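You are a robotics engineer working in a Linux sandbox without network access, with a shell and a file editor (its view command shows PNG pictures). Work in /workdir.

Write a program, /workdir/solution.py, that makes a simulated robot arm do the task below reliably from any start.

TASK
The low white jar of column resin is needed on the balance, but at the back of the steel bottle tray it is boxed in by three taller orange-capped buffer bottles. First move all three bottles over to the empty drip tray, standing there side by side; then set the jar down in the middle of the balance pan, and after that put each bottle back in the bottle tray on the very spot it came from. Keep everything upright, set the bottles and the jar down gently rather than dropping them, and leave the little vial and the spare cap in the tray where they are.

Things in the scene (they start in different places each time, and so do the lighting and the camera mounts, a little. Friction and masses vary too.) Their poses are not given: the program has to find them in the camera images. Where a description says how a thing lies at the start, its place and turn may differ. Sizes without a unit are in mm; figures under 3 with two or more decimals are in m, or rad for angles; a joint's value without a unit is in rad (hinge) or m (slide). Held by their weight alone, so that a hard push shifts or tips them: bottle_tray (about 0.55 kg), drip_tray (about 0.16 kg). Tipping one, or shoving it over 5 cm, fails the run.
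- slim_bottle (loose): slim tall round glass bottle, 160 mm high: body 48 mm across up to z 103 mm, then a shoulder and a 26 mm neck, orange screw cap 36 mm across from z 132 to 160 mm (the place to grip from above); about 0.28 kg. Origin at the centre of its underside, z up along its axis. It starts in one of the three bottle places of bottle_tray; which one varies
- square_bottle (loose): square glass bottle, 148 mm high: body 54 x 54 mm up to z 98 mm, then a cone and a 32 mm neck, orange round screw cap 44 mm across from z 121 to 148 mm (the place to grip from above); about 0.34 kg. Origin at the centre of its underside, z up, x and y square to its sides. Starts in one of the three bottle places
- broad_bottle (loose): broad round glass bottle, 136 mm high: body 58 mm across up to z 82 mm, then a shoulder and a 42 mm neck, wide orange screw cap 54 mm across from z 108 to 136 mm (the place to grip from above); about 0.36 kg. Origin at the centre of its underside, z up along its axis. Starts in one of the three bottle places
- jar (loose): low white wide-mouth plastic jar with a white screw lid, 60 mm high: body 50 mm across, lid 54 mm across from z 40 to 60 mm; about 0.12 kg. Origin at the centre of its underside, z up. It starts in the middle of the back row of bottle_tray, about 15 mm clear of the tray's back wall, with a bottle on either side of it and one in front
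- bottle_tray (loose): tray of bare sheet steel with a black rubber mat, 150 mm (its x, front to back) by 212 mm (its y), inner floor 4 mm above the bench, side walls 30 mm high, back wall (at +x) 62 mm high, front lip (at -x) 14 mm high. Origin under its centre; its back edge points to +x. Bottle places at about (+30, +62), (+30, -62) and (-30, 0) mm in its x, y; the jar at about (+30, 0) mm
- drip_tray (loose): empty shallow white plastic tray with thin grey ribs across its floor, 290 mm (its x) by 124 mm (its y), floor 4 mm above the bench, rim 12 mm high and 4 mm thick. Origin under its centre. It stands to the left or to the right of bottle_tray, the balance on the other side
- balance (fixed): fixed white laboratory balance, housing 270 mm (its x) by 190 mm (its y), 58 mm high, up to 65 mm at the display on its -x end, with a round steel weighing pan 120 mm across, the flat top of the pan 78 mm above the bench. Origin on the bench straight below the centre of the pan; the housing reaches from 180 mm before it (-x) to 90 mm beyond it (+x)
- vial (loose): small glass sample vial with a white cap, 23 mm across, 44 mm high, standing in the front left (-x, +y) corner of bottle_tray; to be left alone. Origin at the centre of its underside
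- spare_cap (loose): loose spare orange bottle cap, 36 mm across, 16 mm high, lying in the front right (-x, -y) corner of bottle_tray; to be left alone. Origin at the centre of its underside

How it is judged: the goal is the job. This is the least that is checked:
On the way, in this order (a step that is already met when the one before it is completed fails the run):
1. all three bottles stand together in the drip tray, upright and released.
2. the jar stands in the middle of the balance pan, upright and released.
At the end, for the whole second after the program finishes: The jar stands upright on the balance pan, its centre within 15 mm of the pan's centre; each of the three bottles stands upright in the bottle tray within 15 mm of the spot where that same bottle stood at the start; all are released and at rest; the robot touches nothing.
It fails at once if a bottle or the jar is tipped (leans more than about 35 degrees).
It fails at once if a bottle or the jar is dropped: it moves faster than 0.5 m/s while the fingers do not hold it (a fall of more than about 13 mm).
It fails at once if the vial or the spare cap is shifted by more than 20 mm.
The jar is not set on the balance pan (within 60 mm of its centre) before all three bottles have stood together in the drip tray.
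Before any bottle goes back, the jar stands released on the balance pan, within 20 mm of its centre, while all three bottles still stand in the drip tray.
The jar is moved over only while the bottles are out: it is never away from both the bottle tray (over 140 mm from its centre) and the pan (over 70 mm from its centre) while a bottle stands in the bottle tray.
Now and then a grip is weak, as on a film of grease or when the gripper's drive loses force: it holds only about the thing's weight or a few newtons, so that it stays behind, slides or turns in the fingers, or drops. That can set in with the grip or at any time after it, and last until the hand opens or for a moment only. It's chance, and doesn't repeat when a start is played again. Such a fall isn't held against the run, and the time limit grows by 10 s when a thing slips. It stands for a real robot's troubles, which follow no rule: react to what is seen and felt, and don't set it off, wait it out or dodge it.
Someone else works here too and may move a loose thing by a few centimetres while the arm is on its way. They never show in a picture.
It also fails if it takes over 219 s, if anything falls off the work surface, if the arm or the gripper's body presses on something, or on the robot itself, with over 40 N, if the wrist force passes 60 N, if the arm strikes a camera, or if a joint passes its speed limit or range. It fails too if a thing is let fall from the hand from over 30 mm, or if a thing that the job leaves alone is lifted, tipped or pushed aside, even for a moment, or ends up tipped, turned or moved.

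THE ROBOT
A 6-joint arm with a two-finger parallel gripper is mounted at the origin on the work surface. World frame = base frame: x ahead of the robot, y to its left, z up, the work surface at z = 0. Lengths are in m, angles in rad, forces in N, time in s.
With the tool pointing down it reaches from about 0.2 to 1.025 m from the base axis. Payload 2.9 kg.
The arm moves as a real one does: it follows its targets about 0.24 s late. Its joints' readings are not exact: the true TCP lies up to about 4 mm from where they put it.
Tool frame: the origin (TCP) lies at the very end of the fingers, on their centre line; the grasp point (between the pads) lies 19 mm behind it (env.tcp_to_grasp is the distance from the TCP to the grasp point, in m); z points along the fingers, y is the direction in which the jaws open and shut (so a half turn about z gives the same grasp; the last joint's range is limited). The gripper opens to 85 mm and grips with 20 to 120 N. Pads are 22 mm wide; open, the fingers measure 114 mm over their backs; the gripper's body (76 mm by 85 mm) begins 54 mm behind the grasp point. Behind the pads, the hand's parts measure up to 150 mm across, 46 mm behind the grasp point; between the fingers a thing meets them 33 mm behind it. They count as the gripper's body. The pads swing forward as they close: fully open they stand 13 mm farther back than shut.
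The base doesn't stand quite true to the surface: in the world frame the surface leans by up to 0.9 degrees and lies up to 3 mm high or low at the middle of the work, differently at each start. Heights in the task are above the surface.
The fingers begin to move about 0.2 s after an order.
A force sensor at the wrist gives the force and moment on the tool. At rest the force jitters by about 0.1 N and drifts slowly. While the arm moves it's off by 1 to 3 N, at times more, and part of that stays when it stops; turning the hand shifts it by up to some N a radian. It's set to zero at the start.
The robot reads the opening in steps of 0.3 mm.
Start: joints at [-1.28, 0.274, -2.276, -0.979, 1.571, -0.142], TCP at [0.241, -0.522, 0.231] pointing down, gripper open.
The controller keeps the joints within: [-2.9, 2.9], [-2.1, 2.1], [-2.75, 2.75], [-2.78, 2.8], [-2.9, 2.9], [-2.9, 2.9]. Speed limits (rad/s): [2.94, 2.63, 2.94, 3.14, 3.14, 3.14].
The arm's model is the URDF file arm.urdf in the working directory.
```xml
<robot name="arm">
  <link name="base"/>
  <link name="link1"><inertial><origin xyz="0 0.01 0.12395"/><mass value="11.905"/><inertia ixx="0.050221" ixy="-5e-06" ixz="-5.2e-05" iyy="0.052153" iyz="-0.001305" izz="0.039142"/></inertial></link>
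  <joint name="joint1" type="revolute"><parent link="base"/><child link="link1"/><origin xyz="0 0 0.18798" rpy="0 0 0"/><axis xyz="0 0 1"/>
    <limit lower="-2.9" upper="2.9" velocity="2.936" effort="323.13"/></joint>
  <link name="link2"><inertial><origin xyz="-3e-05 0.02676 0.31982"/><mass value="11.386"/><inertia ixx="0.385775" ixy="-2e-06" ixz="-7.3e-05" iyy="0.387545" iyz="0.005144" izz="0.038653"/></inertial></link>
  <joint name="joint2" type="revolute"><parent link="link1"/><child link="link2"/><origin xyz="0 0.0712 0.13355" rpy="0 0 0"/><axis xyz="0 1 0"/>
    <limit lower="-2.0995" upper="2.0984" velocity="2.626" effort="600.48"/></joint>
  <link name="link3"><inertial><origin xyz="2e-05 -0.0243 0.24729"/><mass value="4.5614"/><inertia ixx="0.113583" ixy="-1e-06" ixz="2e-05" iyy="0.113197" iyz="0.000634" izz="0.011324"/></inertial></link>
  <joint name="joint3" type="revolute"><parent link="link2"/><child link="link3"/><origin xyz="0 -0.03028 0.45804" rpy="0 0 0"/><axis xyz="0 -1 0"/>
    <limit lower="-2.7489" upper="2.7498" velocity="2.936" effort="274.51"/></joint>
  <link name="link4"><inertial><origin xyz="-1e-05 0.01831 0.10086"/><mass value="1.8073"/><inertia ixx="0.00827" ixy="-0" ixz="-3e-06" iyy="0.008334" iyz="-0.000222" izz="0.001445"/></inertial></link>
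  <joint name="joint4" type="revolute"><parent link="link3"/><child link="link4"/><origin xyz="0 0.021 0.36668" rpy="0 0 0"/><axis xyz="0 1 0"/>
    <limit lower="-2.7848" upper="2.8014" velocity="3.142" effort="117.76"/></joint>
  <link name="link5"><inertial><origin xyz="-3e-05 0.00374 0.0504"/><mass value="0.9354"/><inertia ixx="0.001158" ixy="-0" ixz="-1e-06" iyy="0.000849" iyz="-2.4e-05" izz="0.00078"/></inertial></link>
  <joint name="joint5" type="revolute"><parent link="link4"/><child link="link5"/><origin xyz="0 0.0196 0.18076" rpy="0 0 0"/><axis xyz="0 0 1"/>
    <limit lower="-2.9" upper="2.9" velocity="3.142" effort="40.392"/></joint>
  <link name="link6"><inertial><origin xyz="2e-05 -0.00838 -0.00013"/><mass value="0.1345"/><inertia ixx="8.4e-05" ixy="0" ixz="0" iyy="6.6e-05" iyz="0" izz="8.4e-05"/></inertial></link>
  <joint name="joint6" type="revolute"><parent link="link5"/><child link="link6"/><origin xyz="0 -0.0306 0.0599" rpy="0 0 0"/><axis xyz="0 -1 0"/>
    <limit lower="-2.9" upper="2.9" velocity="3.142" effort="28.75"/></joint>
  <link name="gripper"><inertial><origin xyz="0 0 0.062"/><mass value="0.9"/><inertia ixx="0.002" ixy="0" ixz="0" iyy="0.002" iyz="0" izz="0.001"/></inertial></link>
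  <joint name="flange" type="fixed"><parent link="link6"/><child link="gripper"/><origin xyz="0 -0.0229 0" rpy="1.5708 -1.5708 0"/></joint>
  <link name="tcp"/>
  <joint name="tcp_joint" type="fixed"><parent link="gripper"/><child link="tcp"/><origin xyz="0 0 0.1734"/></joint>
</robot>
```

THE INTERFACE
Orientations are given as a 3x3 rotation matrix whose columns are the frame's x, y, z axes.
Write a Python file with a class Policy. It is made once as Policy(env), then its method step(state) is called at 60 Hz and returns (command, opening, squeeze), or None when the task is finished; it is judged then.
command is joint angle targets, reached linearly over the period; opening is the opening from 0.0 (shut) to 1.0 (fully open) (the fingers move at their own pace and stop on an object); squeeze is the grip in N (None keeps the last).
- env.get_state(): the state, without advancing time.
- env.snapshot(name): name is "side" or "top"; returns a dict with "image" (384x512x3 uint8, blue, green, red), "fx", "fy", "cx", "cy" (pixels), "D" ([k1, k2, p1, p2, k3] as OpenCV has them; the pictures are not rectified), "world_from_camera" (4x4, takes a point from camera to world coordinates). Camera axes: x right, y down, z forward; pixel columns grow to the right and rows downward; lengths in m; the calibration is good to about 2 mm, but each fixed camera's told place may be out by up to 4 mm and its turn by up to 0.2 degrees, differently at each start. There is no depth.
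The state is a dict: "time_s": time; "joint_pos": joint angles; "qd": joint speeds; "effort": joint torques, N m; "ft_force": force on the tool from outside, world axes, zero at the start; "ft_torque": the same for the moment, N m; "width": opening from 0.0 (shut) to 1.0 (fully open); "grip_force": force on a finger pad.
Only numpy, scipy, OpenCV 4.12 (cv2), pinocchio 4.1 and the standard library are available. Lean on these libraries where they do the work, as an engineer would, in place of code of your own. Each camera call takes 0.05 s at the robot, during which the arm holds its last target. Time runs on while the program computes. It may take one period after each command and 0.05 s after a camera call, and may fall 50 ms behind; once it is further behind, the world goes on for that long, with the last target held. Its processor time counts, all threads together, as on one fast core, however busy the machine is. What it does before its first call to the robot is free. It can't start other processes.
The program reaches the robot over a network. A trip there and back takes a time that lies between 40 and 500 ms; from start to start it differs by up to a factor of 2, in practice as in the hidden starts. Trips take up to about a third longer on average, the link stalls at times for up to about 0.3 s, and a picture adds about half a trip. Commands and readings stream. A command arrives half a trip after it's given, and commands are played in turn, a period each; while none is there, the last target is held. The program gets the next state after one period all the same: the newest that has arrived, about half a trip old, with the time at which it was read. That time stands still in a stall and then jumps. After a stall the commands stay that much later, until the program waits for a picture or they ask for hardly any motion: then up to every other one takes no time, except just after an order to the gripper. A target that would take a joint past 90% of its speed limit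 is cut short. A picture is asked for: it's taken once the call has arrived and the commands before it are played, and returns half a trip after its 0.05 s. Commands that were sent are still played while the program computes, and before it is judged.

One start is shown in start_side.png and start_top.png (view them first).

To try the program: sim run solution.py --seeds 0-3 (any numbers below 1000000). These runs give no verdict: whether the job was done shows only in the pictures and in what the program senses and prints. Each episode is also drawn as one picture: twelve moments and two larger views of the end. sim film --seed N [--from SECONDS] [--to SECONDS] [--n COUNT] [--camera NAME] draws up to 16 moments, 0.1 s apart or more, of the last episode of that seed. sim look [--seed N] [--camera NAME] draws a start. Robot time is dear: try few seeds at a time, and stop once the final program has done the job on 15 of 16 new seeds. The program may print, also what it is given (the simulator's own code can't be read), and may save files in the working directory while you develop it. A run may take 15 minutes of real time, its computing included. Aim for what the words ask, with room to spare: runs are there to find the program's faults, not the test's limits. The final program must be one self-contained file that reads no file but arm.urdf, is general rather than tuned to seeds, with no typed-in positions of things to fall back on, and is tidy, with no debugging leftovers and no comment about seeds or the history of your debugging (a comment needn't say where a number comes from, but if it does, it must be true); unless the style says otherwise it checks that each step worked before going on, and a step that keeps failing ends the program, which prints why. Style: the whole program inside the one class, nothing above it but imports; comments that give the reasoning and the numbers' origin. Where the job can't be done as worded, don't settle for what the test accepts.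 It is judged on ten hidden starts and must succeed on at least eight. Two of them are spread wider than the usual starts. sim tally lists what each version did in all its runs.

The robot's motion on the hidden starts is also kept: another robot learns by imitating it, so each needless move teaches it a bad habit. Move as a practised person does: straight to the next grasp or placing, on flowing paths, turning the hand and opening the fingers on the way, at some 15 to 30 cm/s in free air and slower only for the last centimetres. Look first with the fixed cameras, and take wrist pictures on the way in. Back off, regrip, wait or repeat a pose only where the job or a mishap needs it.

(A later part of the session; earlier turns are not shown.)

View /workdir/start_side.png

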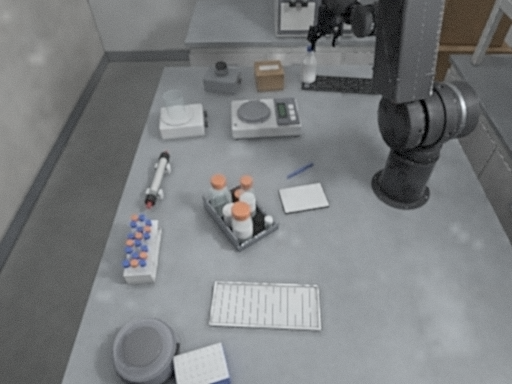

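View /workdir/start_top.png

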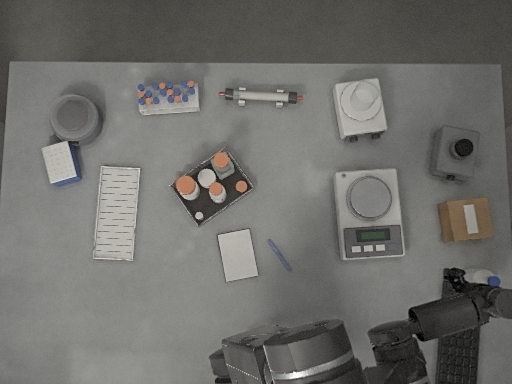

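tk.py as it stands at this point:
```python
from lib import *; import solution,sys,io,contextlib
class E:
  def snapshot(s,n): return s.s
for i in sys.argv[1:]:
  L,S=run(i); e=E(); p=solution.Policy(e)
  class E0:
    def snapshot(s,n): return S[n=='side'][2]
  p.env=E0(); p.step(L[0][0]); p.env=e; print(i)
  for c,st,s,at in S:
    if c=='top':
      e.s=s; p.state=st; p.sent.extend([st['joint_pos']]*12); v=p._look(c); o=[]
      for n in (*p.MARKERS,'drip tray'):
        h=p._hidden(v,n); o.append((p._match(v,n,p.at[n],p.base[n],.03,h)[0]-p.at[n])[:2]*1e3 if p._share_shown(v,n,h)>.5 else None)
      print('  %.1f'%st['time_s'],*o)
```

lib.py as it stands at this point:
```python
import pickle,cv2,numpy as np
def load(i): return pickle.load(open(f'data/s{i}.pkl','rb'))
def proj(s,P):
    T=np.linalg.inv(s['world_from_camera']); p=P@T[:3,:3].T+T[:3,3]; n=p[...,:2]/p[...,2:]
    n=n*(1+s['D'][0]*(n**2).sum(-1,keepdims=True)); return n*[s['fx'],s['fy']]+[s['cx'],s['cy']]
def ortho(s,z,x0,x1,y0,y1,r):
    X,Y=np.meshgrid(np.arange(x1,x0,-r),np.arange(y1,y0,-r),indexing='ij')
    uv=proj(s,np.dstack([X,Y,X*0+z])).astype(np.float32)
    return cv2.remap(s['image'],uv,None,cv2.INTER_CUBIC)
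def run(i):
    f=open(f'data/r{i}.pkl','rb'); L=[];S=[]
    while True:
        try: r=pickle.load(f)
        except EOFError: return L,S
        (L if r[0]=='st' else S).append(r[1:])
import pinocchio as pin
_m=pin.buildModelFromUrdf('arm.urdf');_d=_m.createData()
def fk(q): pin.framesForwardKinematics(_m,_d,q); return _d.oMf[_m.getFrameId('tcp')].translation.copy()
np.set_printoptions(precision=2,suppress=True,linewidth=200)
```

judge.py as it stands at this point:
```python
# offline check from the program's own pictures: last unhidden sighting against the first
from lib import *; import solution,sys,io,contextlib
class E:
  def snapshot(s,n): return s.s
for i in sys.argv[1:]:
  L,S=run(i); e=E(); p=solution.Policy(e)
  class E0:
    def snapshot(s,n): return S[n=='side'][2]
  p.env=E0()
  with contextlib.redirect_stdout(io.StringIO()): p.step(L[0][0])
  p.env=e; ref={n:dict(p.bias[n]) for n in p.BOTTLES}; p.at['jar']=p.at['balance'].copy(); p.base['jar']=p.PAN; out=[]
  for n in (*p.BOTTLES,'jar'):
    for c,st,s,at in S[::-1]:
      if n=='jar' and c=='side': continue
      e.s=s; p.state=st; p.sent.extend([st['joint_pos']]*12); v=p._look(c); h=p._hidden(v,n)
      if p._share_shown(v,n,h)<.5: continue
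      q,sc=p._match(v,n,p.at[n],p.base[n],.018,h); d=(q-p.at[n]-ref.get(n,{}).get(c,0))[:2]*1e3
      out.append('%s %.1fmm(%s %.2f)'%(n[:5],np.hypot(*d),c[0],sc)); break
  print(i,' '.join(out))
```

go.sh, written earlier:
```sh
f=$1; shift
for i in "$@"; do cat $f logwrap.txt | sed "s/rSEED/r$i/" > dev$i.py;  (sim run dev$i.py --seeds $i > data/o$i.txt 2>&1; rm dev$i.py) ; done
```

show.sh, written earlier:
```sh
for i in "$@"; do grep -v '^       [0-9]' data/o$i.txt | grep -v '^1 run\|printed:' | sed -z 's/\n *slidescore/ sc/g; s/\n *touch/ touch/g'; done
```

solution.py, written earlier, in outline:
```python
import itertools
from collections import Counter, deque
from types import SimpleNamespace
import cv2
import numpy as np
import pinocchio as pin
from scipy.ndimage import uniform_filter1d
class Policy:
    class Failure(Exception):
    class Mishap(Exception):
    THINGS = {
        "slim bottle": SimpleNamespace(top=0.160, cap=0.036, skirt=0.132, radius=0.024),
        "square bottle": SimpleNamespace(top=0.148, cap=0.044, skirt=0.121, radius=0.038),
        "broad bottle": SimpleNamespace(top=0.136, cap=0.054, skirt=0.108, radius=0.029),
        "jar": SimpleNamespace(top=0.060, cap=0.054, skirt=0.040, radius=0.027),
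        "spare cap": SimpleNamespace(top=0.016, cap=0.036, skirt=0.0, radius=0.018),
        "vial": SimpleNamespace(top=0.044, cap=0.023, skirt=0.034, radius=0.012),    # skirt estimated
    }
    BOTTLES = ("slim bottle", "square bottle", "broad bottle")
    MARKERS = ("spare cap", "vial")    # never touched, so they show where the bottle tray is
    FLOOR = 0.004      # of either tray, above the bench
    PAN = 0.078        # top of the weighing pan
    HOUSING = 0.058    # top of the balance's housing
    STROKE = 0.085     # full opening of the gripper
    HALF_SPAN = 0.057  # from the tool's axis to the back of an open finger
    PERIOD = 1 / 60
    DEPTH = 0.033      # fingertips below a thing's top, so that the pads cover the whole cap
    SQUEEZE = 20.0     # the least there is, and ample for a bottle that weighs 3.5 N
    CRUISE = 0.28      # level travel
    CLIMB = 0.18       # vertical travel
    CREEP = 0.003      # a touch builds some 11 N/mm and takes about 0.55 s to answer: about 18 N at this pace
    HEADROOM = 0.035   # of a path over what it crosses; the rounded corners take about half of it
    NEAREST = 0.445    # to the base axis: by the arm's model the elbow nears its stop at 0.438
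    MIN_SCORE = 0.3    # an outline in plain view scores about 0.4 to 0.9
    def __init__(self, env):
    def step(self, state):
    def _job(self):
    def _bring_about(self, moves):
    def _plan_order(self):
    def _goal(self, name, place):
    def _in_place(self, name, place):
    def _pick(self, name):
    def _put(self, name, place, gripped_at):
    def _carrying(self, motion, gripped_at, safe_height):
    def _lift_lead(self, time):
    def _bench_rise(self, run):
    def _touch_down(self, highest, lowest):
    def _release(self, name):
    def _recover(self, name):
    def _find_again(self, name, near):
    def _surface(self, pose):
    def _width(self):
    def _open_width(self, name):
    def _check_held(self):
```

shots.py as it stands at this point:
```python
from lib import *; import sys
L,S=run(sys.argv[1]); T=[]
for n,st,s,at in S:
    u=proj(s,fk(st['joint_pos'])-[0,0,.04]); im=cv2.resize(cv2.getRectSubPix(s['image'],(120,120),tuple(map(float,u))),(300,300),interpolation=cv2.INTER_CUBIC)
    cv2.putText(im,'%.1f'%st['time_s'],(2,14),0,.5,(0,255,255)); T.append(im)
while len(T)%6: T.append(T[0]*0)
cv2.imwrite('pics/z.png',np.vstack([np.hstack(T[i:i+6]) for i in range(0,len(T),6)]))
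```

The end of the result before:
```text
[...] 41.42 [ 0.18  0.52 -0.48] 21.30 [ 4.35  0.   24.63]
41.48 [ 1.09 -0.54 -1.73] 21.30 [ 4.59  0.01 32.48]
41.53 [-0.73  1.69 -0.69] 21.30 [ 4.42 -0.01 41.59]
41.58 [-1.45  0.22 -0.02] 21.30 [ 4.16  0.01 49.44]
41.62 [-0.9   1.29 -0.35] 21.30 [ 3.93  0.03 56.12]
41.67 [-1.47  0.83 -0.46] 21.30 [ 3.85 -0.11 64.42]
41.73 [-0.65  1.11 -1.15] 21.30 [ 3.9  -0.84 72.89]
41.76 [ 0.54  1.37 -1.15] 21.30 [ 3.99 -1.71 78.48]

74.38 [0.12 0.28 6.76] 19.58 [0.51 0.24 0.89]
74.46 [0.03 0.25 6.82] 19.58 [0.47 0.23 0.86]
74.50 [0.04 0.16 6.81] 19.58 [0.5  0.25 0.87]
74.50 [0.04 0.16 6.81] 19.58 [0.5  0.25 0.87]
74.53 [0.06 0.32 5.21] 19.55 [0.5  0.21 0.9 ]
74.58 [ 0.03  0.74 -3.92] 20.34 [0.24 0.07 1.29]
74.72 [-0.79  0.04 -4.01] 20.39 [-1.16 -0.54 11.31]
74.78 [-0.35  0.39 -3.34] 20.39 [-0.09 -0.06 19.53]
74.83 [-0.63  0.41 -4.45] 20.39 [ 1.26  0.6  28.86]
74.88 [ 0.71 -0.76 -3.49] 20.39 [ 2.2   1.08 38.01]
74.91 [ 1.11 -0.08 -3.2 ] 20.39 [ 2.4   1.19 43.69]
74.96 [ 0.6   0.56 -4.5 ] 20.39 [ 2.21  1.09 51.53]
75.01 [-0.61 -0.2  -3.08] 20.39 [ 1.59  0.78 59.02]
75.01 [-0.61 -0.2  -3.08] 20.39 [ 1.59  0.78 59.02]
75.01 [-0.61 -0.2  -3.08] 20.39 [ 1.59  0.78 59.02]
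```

```bash
cd /workdir; sim tally | tail -2; python3 tk.py 211; python3 -c "
from lib import *
for r in ('211old',211):
  L,S=run(r); last=-9
  for l in L:
    s=l[0]; f=s['ft_force']
    if np.hypot(*f[:2])>4.2 and s['time_s']>last+.3: last=s['time_s']; print(r,'%.2f'%last,f,l[3][18:],'%.1f'%(s['width']*85),fk(s['joint_pos'])*1e3)
"
```

```text
version 45, dev211.py: 1 runs, on seeds 211; peak wrist force 22 N, highest fall 0 mm, largest shift of a thing to be left alone 7 mm
The program as it stands hasn't run.
211
  0.3 [0. 0.] [0. 0.] [-0.3  0. ]
  6.7 [-0.7  0.7] None [0. 0.]
  18.6 None [ 0.  -0.7] [21.   8.7]
  29.6 [-0.3  1. ] None [21.   8.7]
  40.3 None None [21.   8.3]
  52.2 [-0.3  0.7] [ 0.  -0.3] [20.4  8.7]
  62.8 [-0.3  0.6] [0. 0.] None
  73.7 [-0.3  0.4] [0.3 0.3] None
211old 7.56 [ 4.6   0.5  28.99] _put/_carrying 35.3 [591.03 138.91 131.74]
211old 30.40 [ 5.08  0.08 29.22] _put/_carrying 43.0 [541.6  66.5 120. ]
211old 45.66 [-3.34  2.67 16.08] _put/_release/_wait 53.0 [ 528.1  -371.95  103.26]
211old 45.97 [-3.95  3.4  19.99] _put/_release/_wait 53.0 [ 528.76 -372.5   103.2 ]
211old 53.15 [ 4.41  2.73 29.43] _put/_carrying 43.0 [520.84 381.55 119.7 ]
211old 63.92 [ 4.73  2.04 25.81] _put/_carrying 53.0 [696.63 383.74 107.82]
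211old 74.82 [ 4.31  1.73 29.41] _put/_carrying 35.3 [608.77 382.6  131.64]
211 42.11 [0.28 4.3  1.1 ] _put/_carrying 53.0 [598.3   26.16 141.32]
211 45.76 [-3.45  2.42 16.28] _put/_release/_wait 53.0 [ 528.56 -372.32  103.24]
```

```bash
cd /workdir; python3 -c "
from lib import *
L,S=run(211); T=[s for s in S if s[0]=='top']; a,b=T[0][2]['image'],T[5][2]['image']
u=proj(T[0][2],np.array([.34,-.1,0]))
top=np.hstack([a,b,np.uint8(np.clip(128+2*(b.astype(int)-a),0,255))])
c=[]
for s in T:
  im=cv2.resize(cv2.getRectSubPix(s[2]['image'],(48,48),tuple(map(float,u))),(192,192),interpolation=cv2.INTER_CUBIC); cv2.circle(im,(96,96),2,(0,0,255),-1); cv2.putText(im,'%.1f'%s[1]['time_s'],(2,14),0,.5,(0,255,255)); c.append(im)
cv2.imwrite('pics/z.png',np.vstack([top,np.hstack(c)]))
for i in (211,209,213,207):
  L,S=run(i); out=[];ref={}
  for n,st,s,at in S:
    o=ortho(s,.005,.24,.44,-.2,0,.001).astype(float); w=np.maximum(o[...,0]-o[...,2]-np.median(o[...,0]-o[...,2])-14,0); m=cv2.moments(w)
    if m['m00']>0:
      q=np.array([m['m10'],m['m01']])/m['m00']; ref.setdefault(n,(q,m['m00']))
      if .75<m['m00']/ref[n][1]<1.3: out.append('%s%.1f:%.1f'%(n[0],st['time_s'],np.linalg.norm(q-ref[n][0])))
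  print(i,*out)
"; cat > still.py <<'E'
class Policy:
    def __init__(s, env): s.q=None
    def step(s, st):
        if s.q is None: s.q=st['joint_pos']
        return (s.q,1.0,None) if st['time_s']<8 else None
E
sim run still.py --seeds 211 | head -1; sim tally | tail -2
```

View /workdir/pics/z.png

```text
211 t0.3:0.0 s0.9:0.0 s5.0:1.9 t6.7:0.8 s16.9:1.4 s22.1:0.7 s27.9:0.9 s38.5:2.0 t52.2:1.9 s55.3:0.0 s61.2:2.3 t62.8:1.4 s66.1:1.1 t73.7:2.4 s76.6:0.6 s81.1:0.9
209 t0.2:0.0 s0.6:0.0 s9.6:0.1 s15.7:1.5 s20.9:0.7 t29.0:0.5 s33.2:1.5 t41.5:4.8 s51.1:1.2 t52.6:0.4 s64.3:1.2 t65.9:13.0 s75.3:0.3 t76.8:0.4
213 t0.2:0.0 s0.8:0.0 s5.0:4.3 t6.5:0.0 s16.3:2.1 s27.1:6.9 s37.8:4.8 t39.5:5.4 t50.8:0.9 t61.6:0.3 s64.9:4.2 t72.0:0.2 s75.0:3.0 s79.4:3.7
207 t0.3:0.0 s0.8:0.0 t6.1:0.7 s9.6:1.8 t17.9:13.9 s27.2:4.4 t28.8:1.1 s38.7:4.7 t40.5:1.6 t50.7:14.2 s54.8:7.2 s71.6:1.2 t73.1:0.4
seed 211: ran (9.72 s)
version 46, still.py: 1 runs, on seeds 211; peak wrist force 0 N, highest fall 0 mm, largest shift of a thing to be left alone 0 mm
The program as it stands hasn't run.
```

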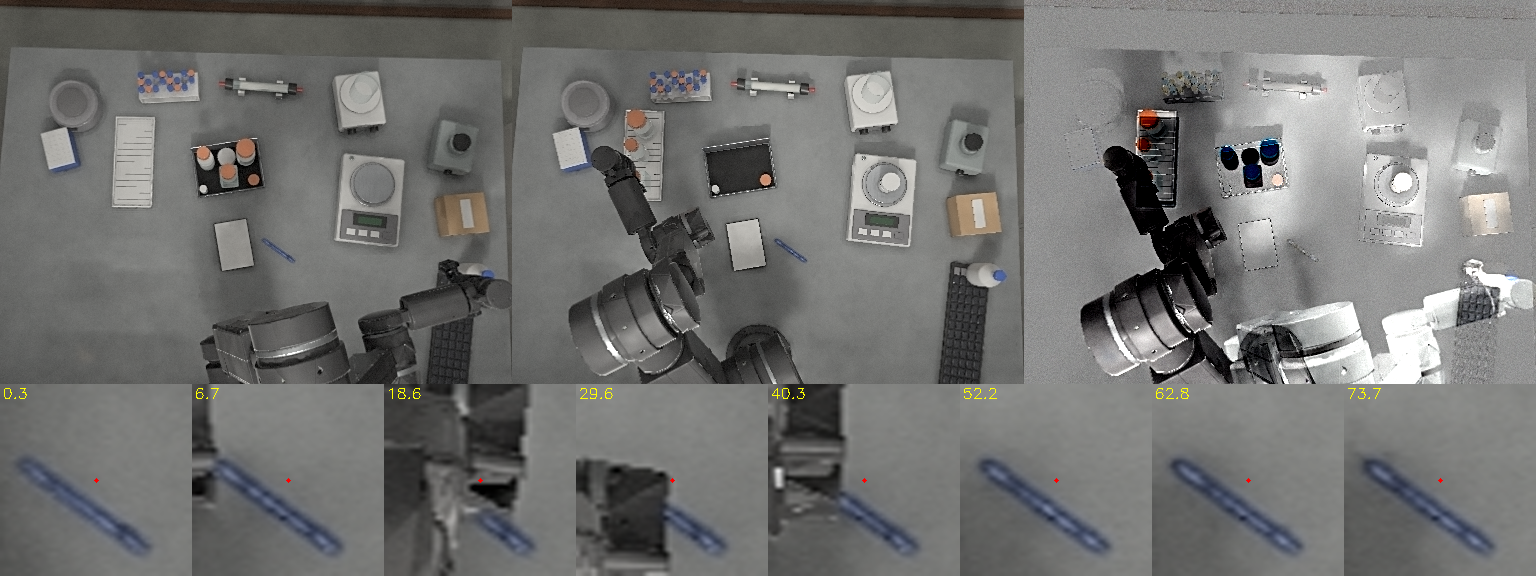

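```bash
cd /workdir; (cat solution.py; echo "
_P=Policy
class Policy(_P):
    def step(s,st): return super().step(st) if st['time_s']<16 else None") > t1.py; sim run t1.py --seeds 211 | head -1; sim tally | tail -2 | head -1
md5sum solution.py; S="300 301 302 303"; bash go.sh solution.py $S; bash show.sh $S | grep -v drawn; python3 judge.py $S; sim tally | tail -5
```

```text
seed 211: ran (17.67 s, 0.3 s of it while the program computed)
version 47, t1.py: 1 runs, on seeds 211; peak wrist force 14 N, highest fall 0 mm, largest shift of a thing to be left alone 244 mm
425a16dc2be749cbeae54b1eeb5fac34  solution.py
seed 300: ran (83.16 s, 0.47 s of it while the program computed)
  peaks (forces smoothed over 0.04 s; joint_speed as a share of its limit): {'wrist_N': 25.15, 'joint_speed': 0.38}; upsets: ['drip_tray was moved 15 mm at 7.4 s']
    7.5 s: the drip tray has moved by 12 mm.
    7.5 s: the drip tray has moved by 3 mm.
    Done: the jar is on the balance and the bottles are back.
seed 301: ran (74.14 s, 0.47 s of it while the program computed)
  peaks (forces smoothed over 0.04 s; joint_speed as a share of its limit): {'wrist_N': 15.54, 'joint_speed': 0.33}; upsets: ['drip_tray was moved 23 mm at 2.3 s']
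    3.5 s: the drip tray has moved by 22 mm.
    Done: the jar is on the balance and the bottles are back.
seed 302: ran (84.99 s, 0.68 s of it while the program computed)
  peaks (forces smoothed over 0.04 s; joint_speed as a share of its limit): {'wrist_N': 22.53, 'joint_speed': 0.25}; upsets: ['drip_tray was moved 35 mm at 8.3 s']
    8.9 s: the drip tray has moved by 35 mm.
    Done: the jar is on the balance and the bottles are back.
seed 303: ran (84.33 s, 0.42 s of it while the program computed)
  peaks (forces smoothed over 0.04 s; joint_speed as a share of its limit): {'wrist_N': 28.67, 'joint_speed': 0.23}
    Done: the jar is on the balance and the bottles are back.
300 slim  2.8mm(s 0.58) squar 1.5mm(s 0.63) broad 1.6mm(s 0.66) jar 6.4mm(t 0.84)
301 slim  3.0mm(s 0.47) squar 3.8mm(s 0.57) broad 4.0mm(s 0.60) jar 6.3mm(t 0.79)
302 slim  1.7mm(s 0.57) squar 2.5mm(s 0.62) broad 2.4mm(s 0.60) jar 2.4mm(t 0.87)
303 slim  0.9mm(s 0.68) squar 0.5mm(s 0.69) broad 2.6mm(s 0.66) jar 2.4mm(t 0.60)
version 48, dev300.py: 1 runs, on seeds 300; peak wrist force 25 N, highest fall 0 mm, largest shift of a thing to be left alone 4 mm
version 49, dev301.py: 1 runs, on seeds 301; peak wrist force 16 N, highest fall 0 mm, largest shift of a thing to be left alone 4 mm
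version 50, dev302.py: 1 runs, on seeds 302; peak wrist force 22 N, highest fall 0 mm, largest shift of a thing to be left alone 3 mm
version 51, dev303.py: 1 runs, on seeds 303; peak wrist force 29 N, highest fall 0 mm, largest shift of a thing to be left alone 2 mm
The program as it stands hasn't run.
```

```bash
cd /workdir; S="304 305 306 307 308 309"; bash go.sh solution.py $S; bash show.sh $S | grep -v drawn; python3 judge.py $S; sim tally | tail -7
```

```text
seed 304: ran (82.97 s, 0.68 s of it while the program computed)
  peaks (forces smoothed over 0.04 s; joint_speed as a share of its limit): {'wrist_N': 18.44, 'joint_speed': 0.31}
    Done: the jar is on the balance and the bottles are back.
seed 305: ran (82.43 s, 0.36 s of it while the program computed)
  peaks (forces smoothed over 0.04 s; joint_speed as a share of its limit): {'wrist_N': 23.13, 'joint_speed': 0.32}; upsets: ['drip_tray was moved 32 mm at 2.4 s']
    4.9 s: the drip tray has moved by 32 mm.
    49.9 s: the broad bottle has moved by 12 mm.
    Done: the jar is on the balance and the bottles are back.
seed 306: ran (83.65 s, 0.41 s of it while the program computed)
  peaks (forces smoothed over 0.04 s; joint_speed as a share of its limit): {'wrist_N': 21.74, 'joint_speed': 0.36}; upsets: ['drip_tray was moved 31 mm at 2.2 s']
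    5.6 s: the drip tray has moved by 31 mm.
    Done: the jar is on the balance and the bottles are back.
seed 307: ran (87.07 s, 0.57 s of it while the program computed)
  peaks (forces smoothed over 0.04 s; joint_speed as a share of its limit): {'wrist_N': 22.16, 'joint_speed': 0.33}
    40.8 s: the jar slipped out of the fingers.
    Done: the jar is on the balance and the bottles are back.
seed 308: ran (80.19 s, 0.63 s of it while the program computed)
  peaks (forces smoothed over 0.04 s; joint_speed as a share of its limit): {'wrist_N': 23.74, 'joint_speed': 0.49}; upsets: ['drip_tray was moved 21 mm at 5.4 s']
    8.9 s: the drip tray has moved by 21 mm.
    Done: the jar is on the balance and the bottles are back.
seed 309: ran (84.89 s, 0.67 s of it while the program computed)
  peaks (forces smoothed over 0.04 s; joint_speed as a share of its limit): {'wrist_N': 21.35, 'joint_speed': 0.3}
    41.7 s: the grip wavered, so the jar may hang low.
    Done: the jar is on the balance and the bottles are back.
304 slim  0.8mm(t 0.73) squar 2.4mm(t 0.73) broad 1.0mm(s 0.73) jar 3.0mm(t 0.70)
305 slim  3.0mm(s 0.56) squar 3.0mm(s 0.59) broad 5.3mm(s 0.51) jar 6.0mm(t 0.82)
306 slim  1.3mm(s 0.73) squar 0.3mm(s 0.74) broad 0.4mm(s 0.74) jar 2.8mm(t 0.69)
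307 slim  0.4mm(t 0.75) squar 0.3mm(s 0.53) broad 2.6mm(s 0.52) jar 3.8mm(t 0.55)
308 slim  0.5mm(s 0.74) squar 6.3mm(s 0.65) broad 2.4mm(t 0.78) jar 2.4mm(t 0.70)
309 slim  0.5mm(t 0.80) squar 0.0mm(t 0.80) broad 3.4mm(s 0.66) jar 1.4mm(t 0.83)
version 52, dev304.py: 1 runs, on seeds 304; peak wrist force 18 N, highest fall 0 mm, largest shift of a thing to be left alone 2 mm
version 53, dev305.py: 1 runs, on seeds 305; peak wrist force 23 N, highest fall 0 mm, largest shift of a thing to be left alone 7 mm
version 54, dev306.py: 1 runs, on seeds 306; peak wrist force 22 N, highest fall 0 mm, largest shift of a thing to be left alone 1 mm
version 55, dev307.py: 1 runs, on seeds 307; peak wrist force 22 N, highest fall 0 mm, largest shift of a thing to be left alone 1 mm
version 56, dev308.py: 1 runs, on seeds 308; peak wrist force 24 N, highest fall 0 mm, largest shift of a thing to be left alone 3 mm
version 57, dev309.py: 1 runs, on seeds 309; peak wrist force 21 N, highest fall 0 mm, largest shift of a thing to be left alone 4 mm
The program as it stands hasn't run.
```

```bash
cd /workdir; python3 -c "
from lib import *
for i,a,b in ((307,40.1,40.9),(309,39,41.7)):
  L,S=run(i); g=0
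  for l in L:
    s=l[0]
    if a<s['time_s']<b and abs(s['grip_force']-g)>.03: g=s['grip_force']; print(i,'%.2f'%s['time_s'],s['ft_force'],'%.1f %.2f'%(s['width']*85,g),fk(s['joint_pos'])[2].round(3))
L,S=run(305); T=[]; Q=[s for s in S if 36<s[1]['time_s']<66]; P=np.r_[Q[0][3]['broad bottle'][:2],.126]
for n,st,s,at in Q:
  im=cv2.resize(cv2.getRectSubPix(s['image'],(70,70),tuple(map(float,proj(s,P)))),(175,175),interpolation=cv2.INTER_CUBIC); cv2.putText(im,'%.1f'%st['time_s'],(2,14),0,.5,(0,255,255)); cv2.circle(im,(87,87),2,(255,0,0),-1);T.append(im)
cv2.imwrite('pics/z.png',np.hstack(T))"
S="310 311 312 313 314"; bash go.sh solution.py $S; bash show.sh $S | grep -v drawn; python3 judge.py $S; sim run solution.py --seeds 315; cp pics/film_*_315.png pics/last.png; sim tally | tail -6; md5sum solution.py
```

View /workdir/pics/z.png

View /workdir/pics/last.png

```text
307 40.12 [-0.24 -0.97  1.26] 53.3 9.08 0.032
307 40.13 [-0.35 -0.8   1.13] 53.3 8.78 0.031
307 40.15 [-0.49 -0.85  1.09] 53.3 8.69 0.031
307 40.17 [-0.39 -0.73  1.11] 53.3 8.60 0.031
307 40.20 [-0.35 -0.68  1.14] 53.3 8.55 0.031
307 40.43 [-0.53 -0.62  0.76] 53.3 8.52 0.031
307 40.44 [-0.59 -0.28 -0.82] 53.3 8.44 0.031
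307 40.48 [-0.25 -0.02 -1.61] 53.3 8.35 0.032
307 40.49 [-0.49 -0.25 -1.57] 53.3 8.31 0.032
307 40.51 [-1.45  0.06 -1.84] 53.3 8.23 0.033
307 40.52 [-1.01  0.19 -1.8 ] 53.3 8.14 0.033
307 40.54 [-1.17 -0.52 -2.16] 53.3 8.03 0.034
307 40.64 [-0.46 -0.76 -1.5 ] 53.3 5.89 0.044
307 40.66 [-0.98 -0.56 -1.55] 53.3 5.21 0.046
307 40.67 [-0.51  0.01 -0.78] 53.3 4.47 0.048
307 40.69 [-0.37 -1.03 -0.85] 53.3 3.75 0.051
307 40.71 [-0.   -0.57 -1.16] 53.0 4.70 0.053
307 40.73 [-0.62  0.19 -1.13] 53.0 5.59 0.055
307 40.74 [-0.57  0.63 -0.51] 52.2 6.20 0.058
307 40.76 [ 0.14  0.12 -0.03] 50.0 0.00 0.06
309 39.14 [0.03 2.71 3.39] 58.9 1.87 0.031
309 39.16 [ 0.91 -0.71  0.2 ] 56.4 0.00 0.032
309 39.17 [ 0.63 -0.25  0.87] 53.9 0.33 0.032
309 39.19 [ 0.04 -1.07  4.1 ] 53.0 20.34 0.032
309 39.21 [-0.97 -0.86  4.33] 53.0 20.02 0.032
309 39.23 [ 0.76 -0.6   1.08] 53.0 20.85 0.032
309 39.24 [-0.02 -0.65  1.53] 53.0 20.76 0.032
309 39.53 [-0.28 -0.86  4.61] 53.0 21.00 0.032
309 39.55 [-0.74 -0.82  9.86] 53.0 21.30 0.032
309 39.58 [-1.47 -0.45 15.75] 53.0 21.64 0.032
309 39.62 [-3.25  0.33 13.87] 53.0 21.60 0.032
309 39.78 [-1.84 -0.13 10.39] 53.0 21.41 0.032
309 39.79 [-0.36 -0.38  4.88] 53.0 20.95 0.032
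309 39.81 [ 0.88 -0.61 -1.87] 52.8 21.27 0.032
309 40.83 [ 1.01 -0.13  1.5 ] 52.8 21.30 0.138
309 41.66 [-0.66 -1.58  0.64] 52.8 21.21 0.138
309 41.69 [-0.88  0.32  0.42] 52.8 21.24 0.138
seed 310: ran (78.64 s, 0.47 s of it while the program computed)
  peaks (forces smoothed over 0.04 s; joint_speed as a share of its limit): {'wrist_N': 17.55, 'joint_speed': 0.35}
    Done: the jar is on the balance and the bottles are back.
seed 311: ran (91.02 s, 0.53 s of it while the program computed)
  peaks (forces smoothed over 0.04 s; joint_speed as a share of its limit): {'wrist_N': 23.97, 'joint_speed': 0.37}
    Done: the jar is on the balance and the bottles are back.
seed 312: ran (87.43 s, 0.58 s of it while the program computed)
  peaks (forces smoothed over 0.04 s; joint_speed as a share of its limit): {'wrist_N': 28.19, 'joint_speed': 0.34}; upsets: ['drip_tray was moved 31 mm at 9.9 s']
    9.8 s: the drip tray has moved by 31 mm.
    Done: the jar is on the balance and the bottles are back.
seed 313: ran (85.79 s, 0.41 s of it while the program computed)
  peaks (forces smoothed over 0.04 s; joint_speed as a share of its limit): {'wrist_N': 28.66, 'joint_speed': 0.35}; upsets: ['drip_tray was moved 16 mm at 2.5 s']
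    5.5 s: the drip tray has moved by 16 mm.
    Done: the jar is on the balance and the bottles are back.
seed 314: ran (86.66 s, 0.63 s of it while the program computed)
  peaks (forces smoothed over 0.04 s; joint_speed as a share of its limit): {'wrist_N': 20.42, 'joint_speed': 0.33}; upsets: ['drip_tray was moved 18 mm at 8.4 s']
    8.8 s: the drip tray has moved by 19 mm.
    Done: the jar is on the balance and the bottles are back.
310 slim  1.4mm(s 0.50) squar 0.8mm(s 0.57) broad 1.0mm(t 0.77) jar 2.9mm(t 0.84)
311 slim  2.3mm(t 0.76) squar 1.6mm(t 0.80) broad 0.8mm(s 0.65) jar 3.6mm(t 0.42)
312 slim  2.2mm(s 0.61) squar 5.0mm(s 0.53) broad 3.6mm(s 0.62) jar 12.4mm(t 0.77)
313 slim  0.3mm(s 0.63) squar 2.6mm(s 0.68) broad 0.7mm(s 0.67) jar 0.7mm(t 0.82)
314 slim  0.8mm(t 0.71) squar 0.8mm(s 0.68) broad 0.7mm(t 0.71) jar 6.6mm(t 0.79)
seed 315: ran (74.19 s, 0.28 s of it while the program computed)
  peaks (forces smoothed over 0.04 s; joint_speed as a share of its limit): {'wrist_N': 23.89, 'joint_speed': 0.45}
  printed:
    Done: the jar is on the balance and the bottles are back.
seed 315 drawn, picture: /workdir/pics/film_87_315.png
1 run
version 58, dev310.py: 1 runs, on seeds 310; peak wrist force 18 N, highest fall 0 mm, largest shift of a thing to be left alone 1 mm
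version 59, dev311.py: 1 runs, on seeds 311; peak wrist force 24 N, highest fall 0 mm, largest shift of a thing to be left alone 2 mm
version 60, dev312.py: 1 runs, on seeds 312; peak wrist force 28 N, highest fall 0 mm, largest shift of a thing to be left alone 4 mm
version 61, dev313.py: 1 runs, on seeds 313; peak wrist force 29 N, highest fall 0 mm, largest shift of a thing to be left alone 1 mm
version 62, dev314.py: 1 runs, on seeds 314; peak wrist force 20 N, highest fall 0 mm, largest shift of a thing to be left alone 1 mm
version 63, solution.py as it stands: 1 runs, on seeds 315; peak wrist force 24 N, highest fall 0 mm, largest shift of a thing to be left alone 3 mm
425a16dc2be749cbeae54b1eeb5fac34  solution.py
```

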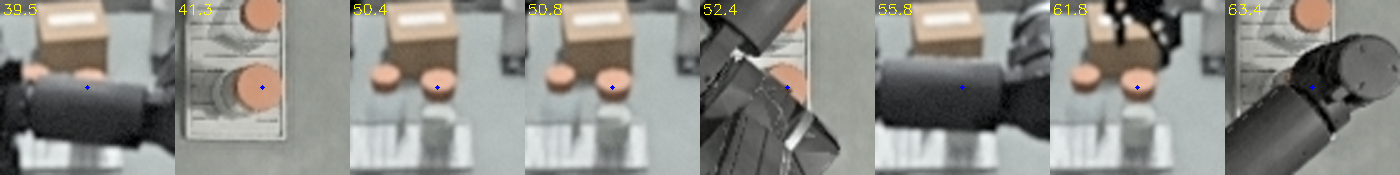

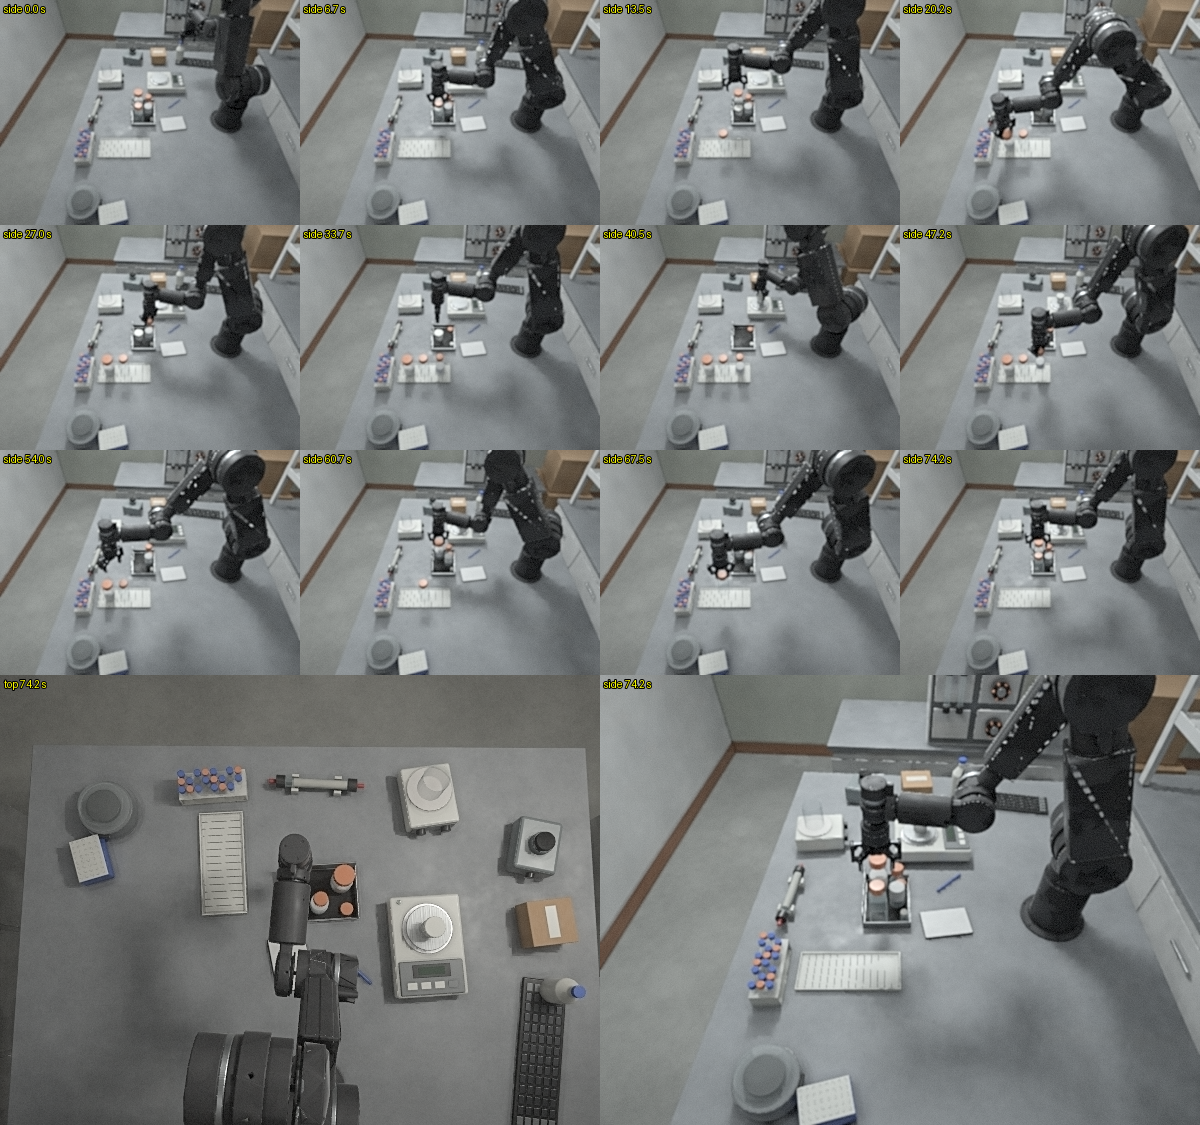

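```bash
cd /workdir; cat > tj.py <<'E'
from lib import *; import solution,io,contextlib
class E:
  def snapshot(s,n): return s.s
T=[];R=[]
for i in [*range(200,215),*range(300,315)]:
  L,S=run(i); e=E(); p=solution.Policy(e)
  class E0:
    def snapshot(s,n): return S[n=='side'][2]
  p.env=E0(); p.step(L[0][0]); v0=p._look('top'); v1=p._look('side'); B=p.at['balance'].copy(); sb=p._match(v1,'balance',B,0,.015)[0]-B
  p.shapes['balance']=p.shapes['balance'][2:]; pan=p._match(v0,'balance',B,0,.006)[0]-B
  p.env=e; p.at['jar']=B.copy(); p.base['jar']=p.PAN
  ev=[p._tool(b[1][0]).rotation[:2,:2].copy() for a,b in zip(L,L[1:]) if b[1] and (a[1][1]==0)!=(b[1][1]==0)]
  c,st,s,at=[s for s in S if s[0]=='top'][-1]; e.s=s; v=p._look('top'); d=(p._match(v,'jar',B,p.PAN,.018)[0]-B)[:2]*1e3
  turn=np.degrees(np.arccos(np.clip(ev[-8][:,0]@ev[-7][:,0],-1,1)))
  print(i,'y %.2f'%B[1],'d',d,'pad,jaw',d@ev[-7],'turn %.0f'%turn,'pan',pan[:2]*1e3,'side',sb[:2]*1e3,'shift',-p.mount_error['top']*1e3); R.append([*d,*-p.mount_error['top']*1e3])
  if i in (312,210,314):
    im=ortho(dict(s,world_from_camera=v.pose),.138,B[0]-.1,B[0]+.1,B[1]-.1,B[1]+.1,.0005)[:400,:400].copy(); cv2.circle(im,(200,200),54,(0,0,255)); T.append(im)
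R=np.array(R); print(R.mean(0),R.std(0)); print(np.corrcoef(R.T)); cv2.imwrite('pics/z.png',np.hstack(T))
E
python3 tj.py
```

View /workdir/pics/z.png

```text
200 y -0.36 d [-3.7 -4.3] pad,jaw [0.94 5.6 ] turn 55 pan [-1.  -1.7] side [2.3 9.3] shift [1.05 2.01]
201 y -0.39 d [-2.   2.3] pad,jaw [-3.04 -0.2 ] turn 40 pan [-0.3 -2. ] side [0.  5.9] shift [1.01 0.27]
202 y 0.26 d [ 0.3 -1.3] pad,jaw [0.99 0.89] turn 10 pan [0.  1.7] side [ 2.  -2.3] shift [-0.61  1.61]
203 y -0.24 d [-1.7 -2.3] pad,jaw [0.43 2.83] turn 40 pan [-0.7 -6. ] side [-2.  4.] shift [-2.02 -4.53]
204 y -0.37 d [-1.7 -5.3] pad,jaw [-4.94  2.56] turn 35 pan [ 4.  -2.4] side [-1.   0.3] shift [-2.06 -0.86]
205 y -0.42 d [-0.7  1.7] pad,jaw [-1.75 -0.55] turn 35 pan [3.  2.3] side [-0.3  0.3] shift [-0.69 -0.55]
206 y 0.34 d [-1.3 -2.7] pad,jaw [-2.99  0.23] turn 45 pan [-0.7  2.4] side [1.6 0.7] shift [-0.96 -2.1 ]
207 y 0.36 d [ 0.7 -0.4] pad,jaw [0.15 0.79] turn 25 pan [4.4 2.3] side [ 1.7 -0.3] shift [ 2.59 -0.49]
208 y 0.23 d [ 1.  -5.3] pad,jaw [ 5.39 -0.08] turn 85 pan [4.4 0. ] side [1.3 4. ] shift [ 2.51 -0.79]
209 y 0.33 d [-1. -6.] pad,jaw [3.11 5.23] turn 30 pan [4.  2.7] side [-1.   3.3] shift [ 0.78 -0.23]
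210 y 0.35 d [-0.3 -9.7] pad,jaw [7.26 6.44] turn 35 pan [ 0.7 -2. ] side [-0.7  8. ] shift [1.19 0.77]
211 y -0.37 d [-4.   2.6] pad,jaw [-0.6  -4.73] turn 40 pan [-2. -2.] side [-1.6  8.6] shift [ 1.29 -0.44]
212 y 0.34 d [-1.7 -2. ] pad,jaw [-0.24  2.61] turn 45 pan [-3.  3.] side [3.  1.7] shift [-1.46 -0.04]
213 y -0.32 d [-3.7 -3. ] pad,jaw [-0.89  4.68] turn 25 pan [ 4.4 -3.3] side [-3. -3.] shift [-0.33 -4.69]
214 y 0.46 d [ 0.7 -4. ] pad,jaw [3.52 2.02] turn 45 pan [4.4 0.7] side [-2.3 -3.6] shift [2.7  0.48]
300 y 0.40 d [ 1.  -6.3] pad,jaw [4.83 4.17] turn 20 pan [-1.4  2.3] side [ 1.3 -0.3] shift [-1.2  -1.35]
301 y 0.38 d [ 0.7 -6.3] pad,jaw [-3.94  4.96] turn 45 pan [ 3.7 -0.3] side [ 2.  -0.7] shift [0.32 2.67]
302 y -0.29 d [-1.4 -2. ] pad,jaw [0.43 2.4 ] turn 40 pan [ 0.3 -2.7] side [-2.6  7.7] shift [-1.45 -1.02]
303 y 0.31 d [ 1.3 -2. ] pad,jaw [2.37 0.28] turn 20 pan [3. 1.] side [-0.7 -2. ] shift [-1.62  1.2 ]
304 y -0.40 d [-2.7 -1.3] pad,jaw [-0.98  2.83] turn 50 pan [5.7 0. ] side [-1.7 -4.3] shift [-1.37 -4.37]
305 y 0.31 d [ 2.  -5.7] pad,jaw [5.66 2.11] turn 30 pan [4. 0.] side [-3.3  0. ] shift [-1.53 -3.66]
306 y 0.35 d [2. 2.] pad,jaw [2.66 0.96] turn 45 pan [4.7 1.7] side [ 0. -1.] shift [-1.67 -2.52]
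307 y 0.41 d [3.  2.4] pad,jaw [-0.05 -3.84] turn 45 pan [ 0.7 -0.7] side [ 0.7 -7. ] shift [-1.79  0.06]
308 y -0.35 d [-1.7 -1.7] pad,jaw [0.01 2.4 ] turn 45 pan [4.  1.7] side [0.7 2.7] shift [-1.57 -0.93]
309 y -0.42 d [0.6 1.3] pad,jaw [-0.61 -1.29] turn 55 pan [-6.7 -3.7] side [-0.7  2.3] shift [-2.01  2.51]
310 y -0.42 d [-1.  -2.7] pad,jaw [1.21 2.61] turn 45 pan [-1.6 -1.6] side [-0.3 -3.3] shift [-4.26 -0.56]
311 y -0.31 d [ 1.3 -3.4] pad,jaw [-1.47  3.33] turn 35 pan [3.7 1. ] side [-1.7  4.7] shift [-4.29 -3.03]
312 y 0.23 d [ -1.6 -12.3] pad,jaw [ 6.72 10.43] turn 40 pan [-5.  0.] side [0.3 5.7] shift [ 5.6  -0.41]
313 y 0.28 d [0.  0.7] pad,jaw [-0.45 -0.53] turn 25 pan [ 5. -3.] side [-0.4  4.3] shift [-1.54 -3.04]
314 y -0.30 d [2.  6.3] pad,jaw [ 5.86 -3.06] turn 35 pan [3.3 0. ] side [0.3 1.7] shift [2.55 0.88]
[-0.45 -2.36 -0.36 -0.77] [1.8  3.84 2.12 1.96]
[[ 1.    0.12 -0.1   0.17]
 [ 0.12  1.   -0.23  0.01]
 [-0.1  -0.23  1.    0.32]
 [ 0.17  0.01  0.32  1.  ]]
```

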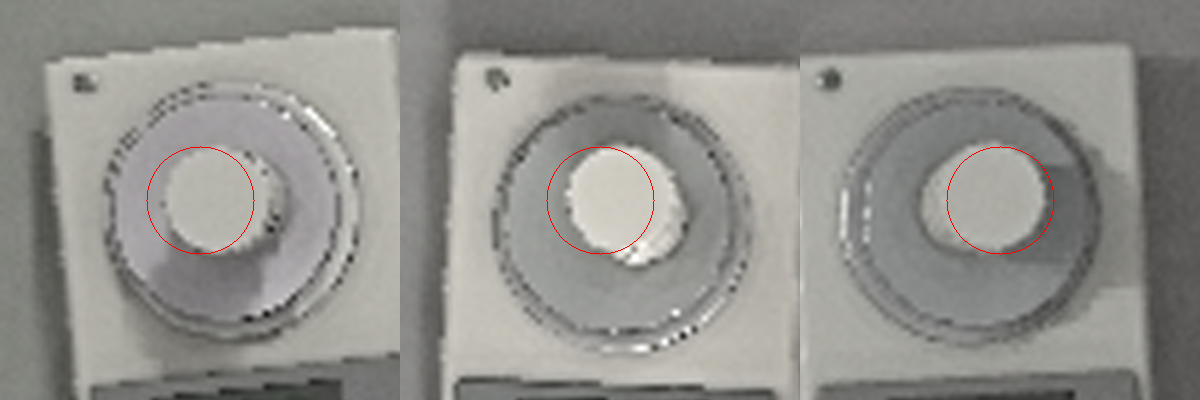

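```bash
cd /workdir; rm -rf data __pycache__ base.py dbg.py dev.py ed.py ev.py exp.py grab.py inj.txt jars.py judge.py lib.py logwrap.txt mock.py mont.py plot.py shots.py stats.py still.py t1.py t2.py tc.py tj.py tk.py tk2.py tm.py tr.py ts.py tv.py tv2.py tv3.py v16.py vis.py go.sh show.sh; ls; md5sum solution.py; grep -c "" solution.py; grep -n "DEV\|seed\|open(" solution.py
```

```text
arm.urdf
pics
solution.py
start_side.png
start_top.png
425a16dc2be749cbeae54b1eeb5fac34  solution.py
783
```

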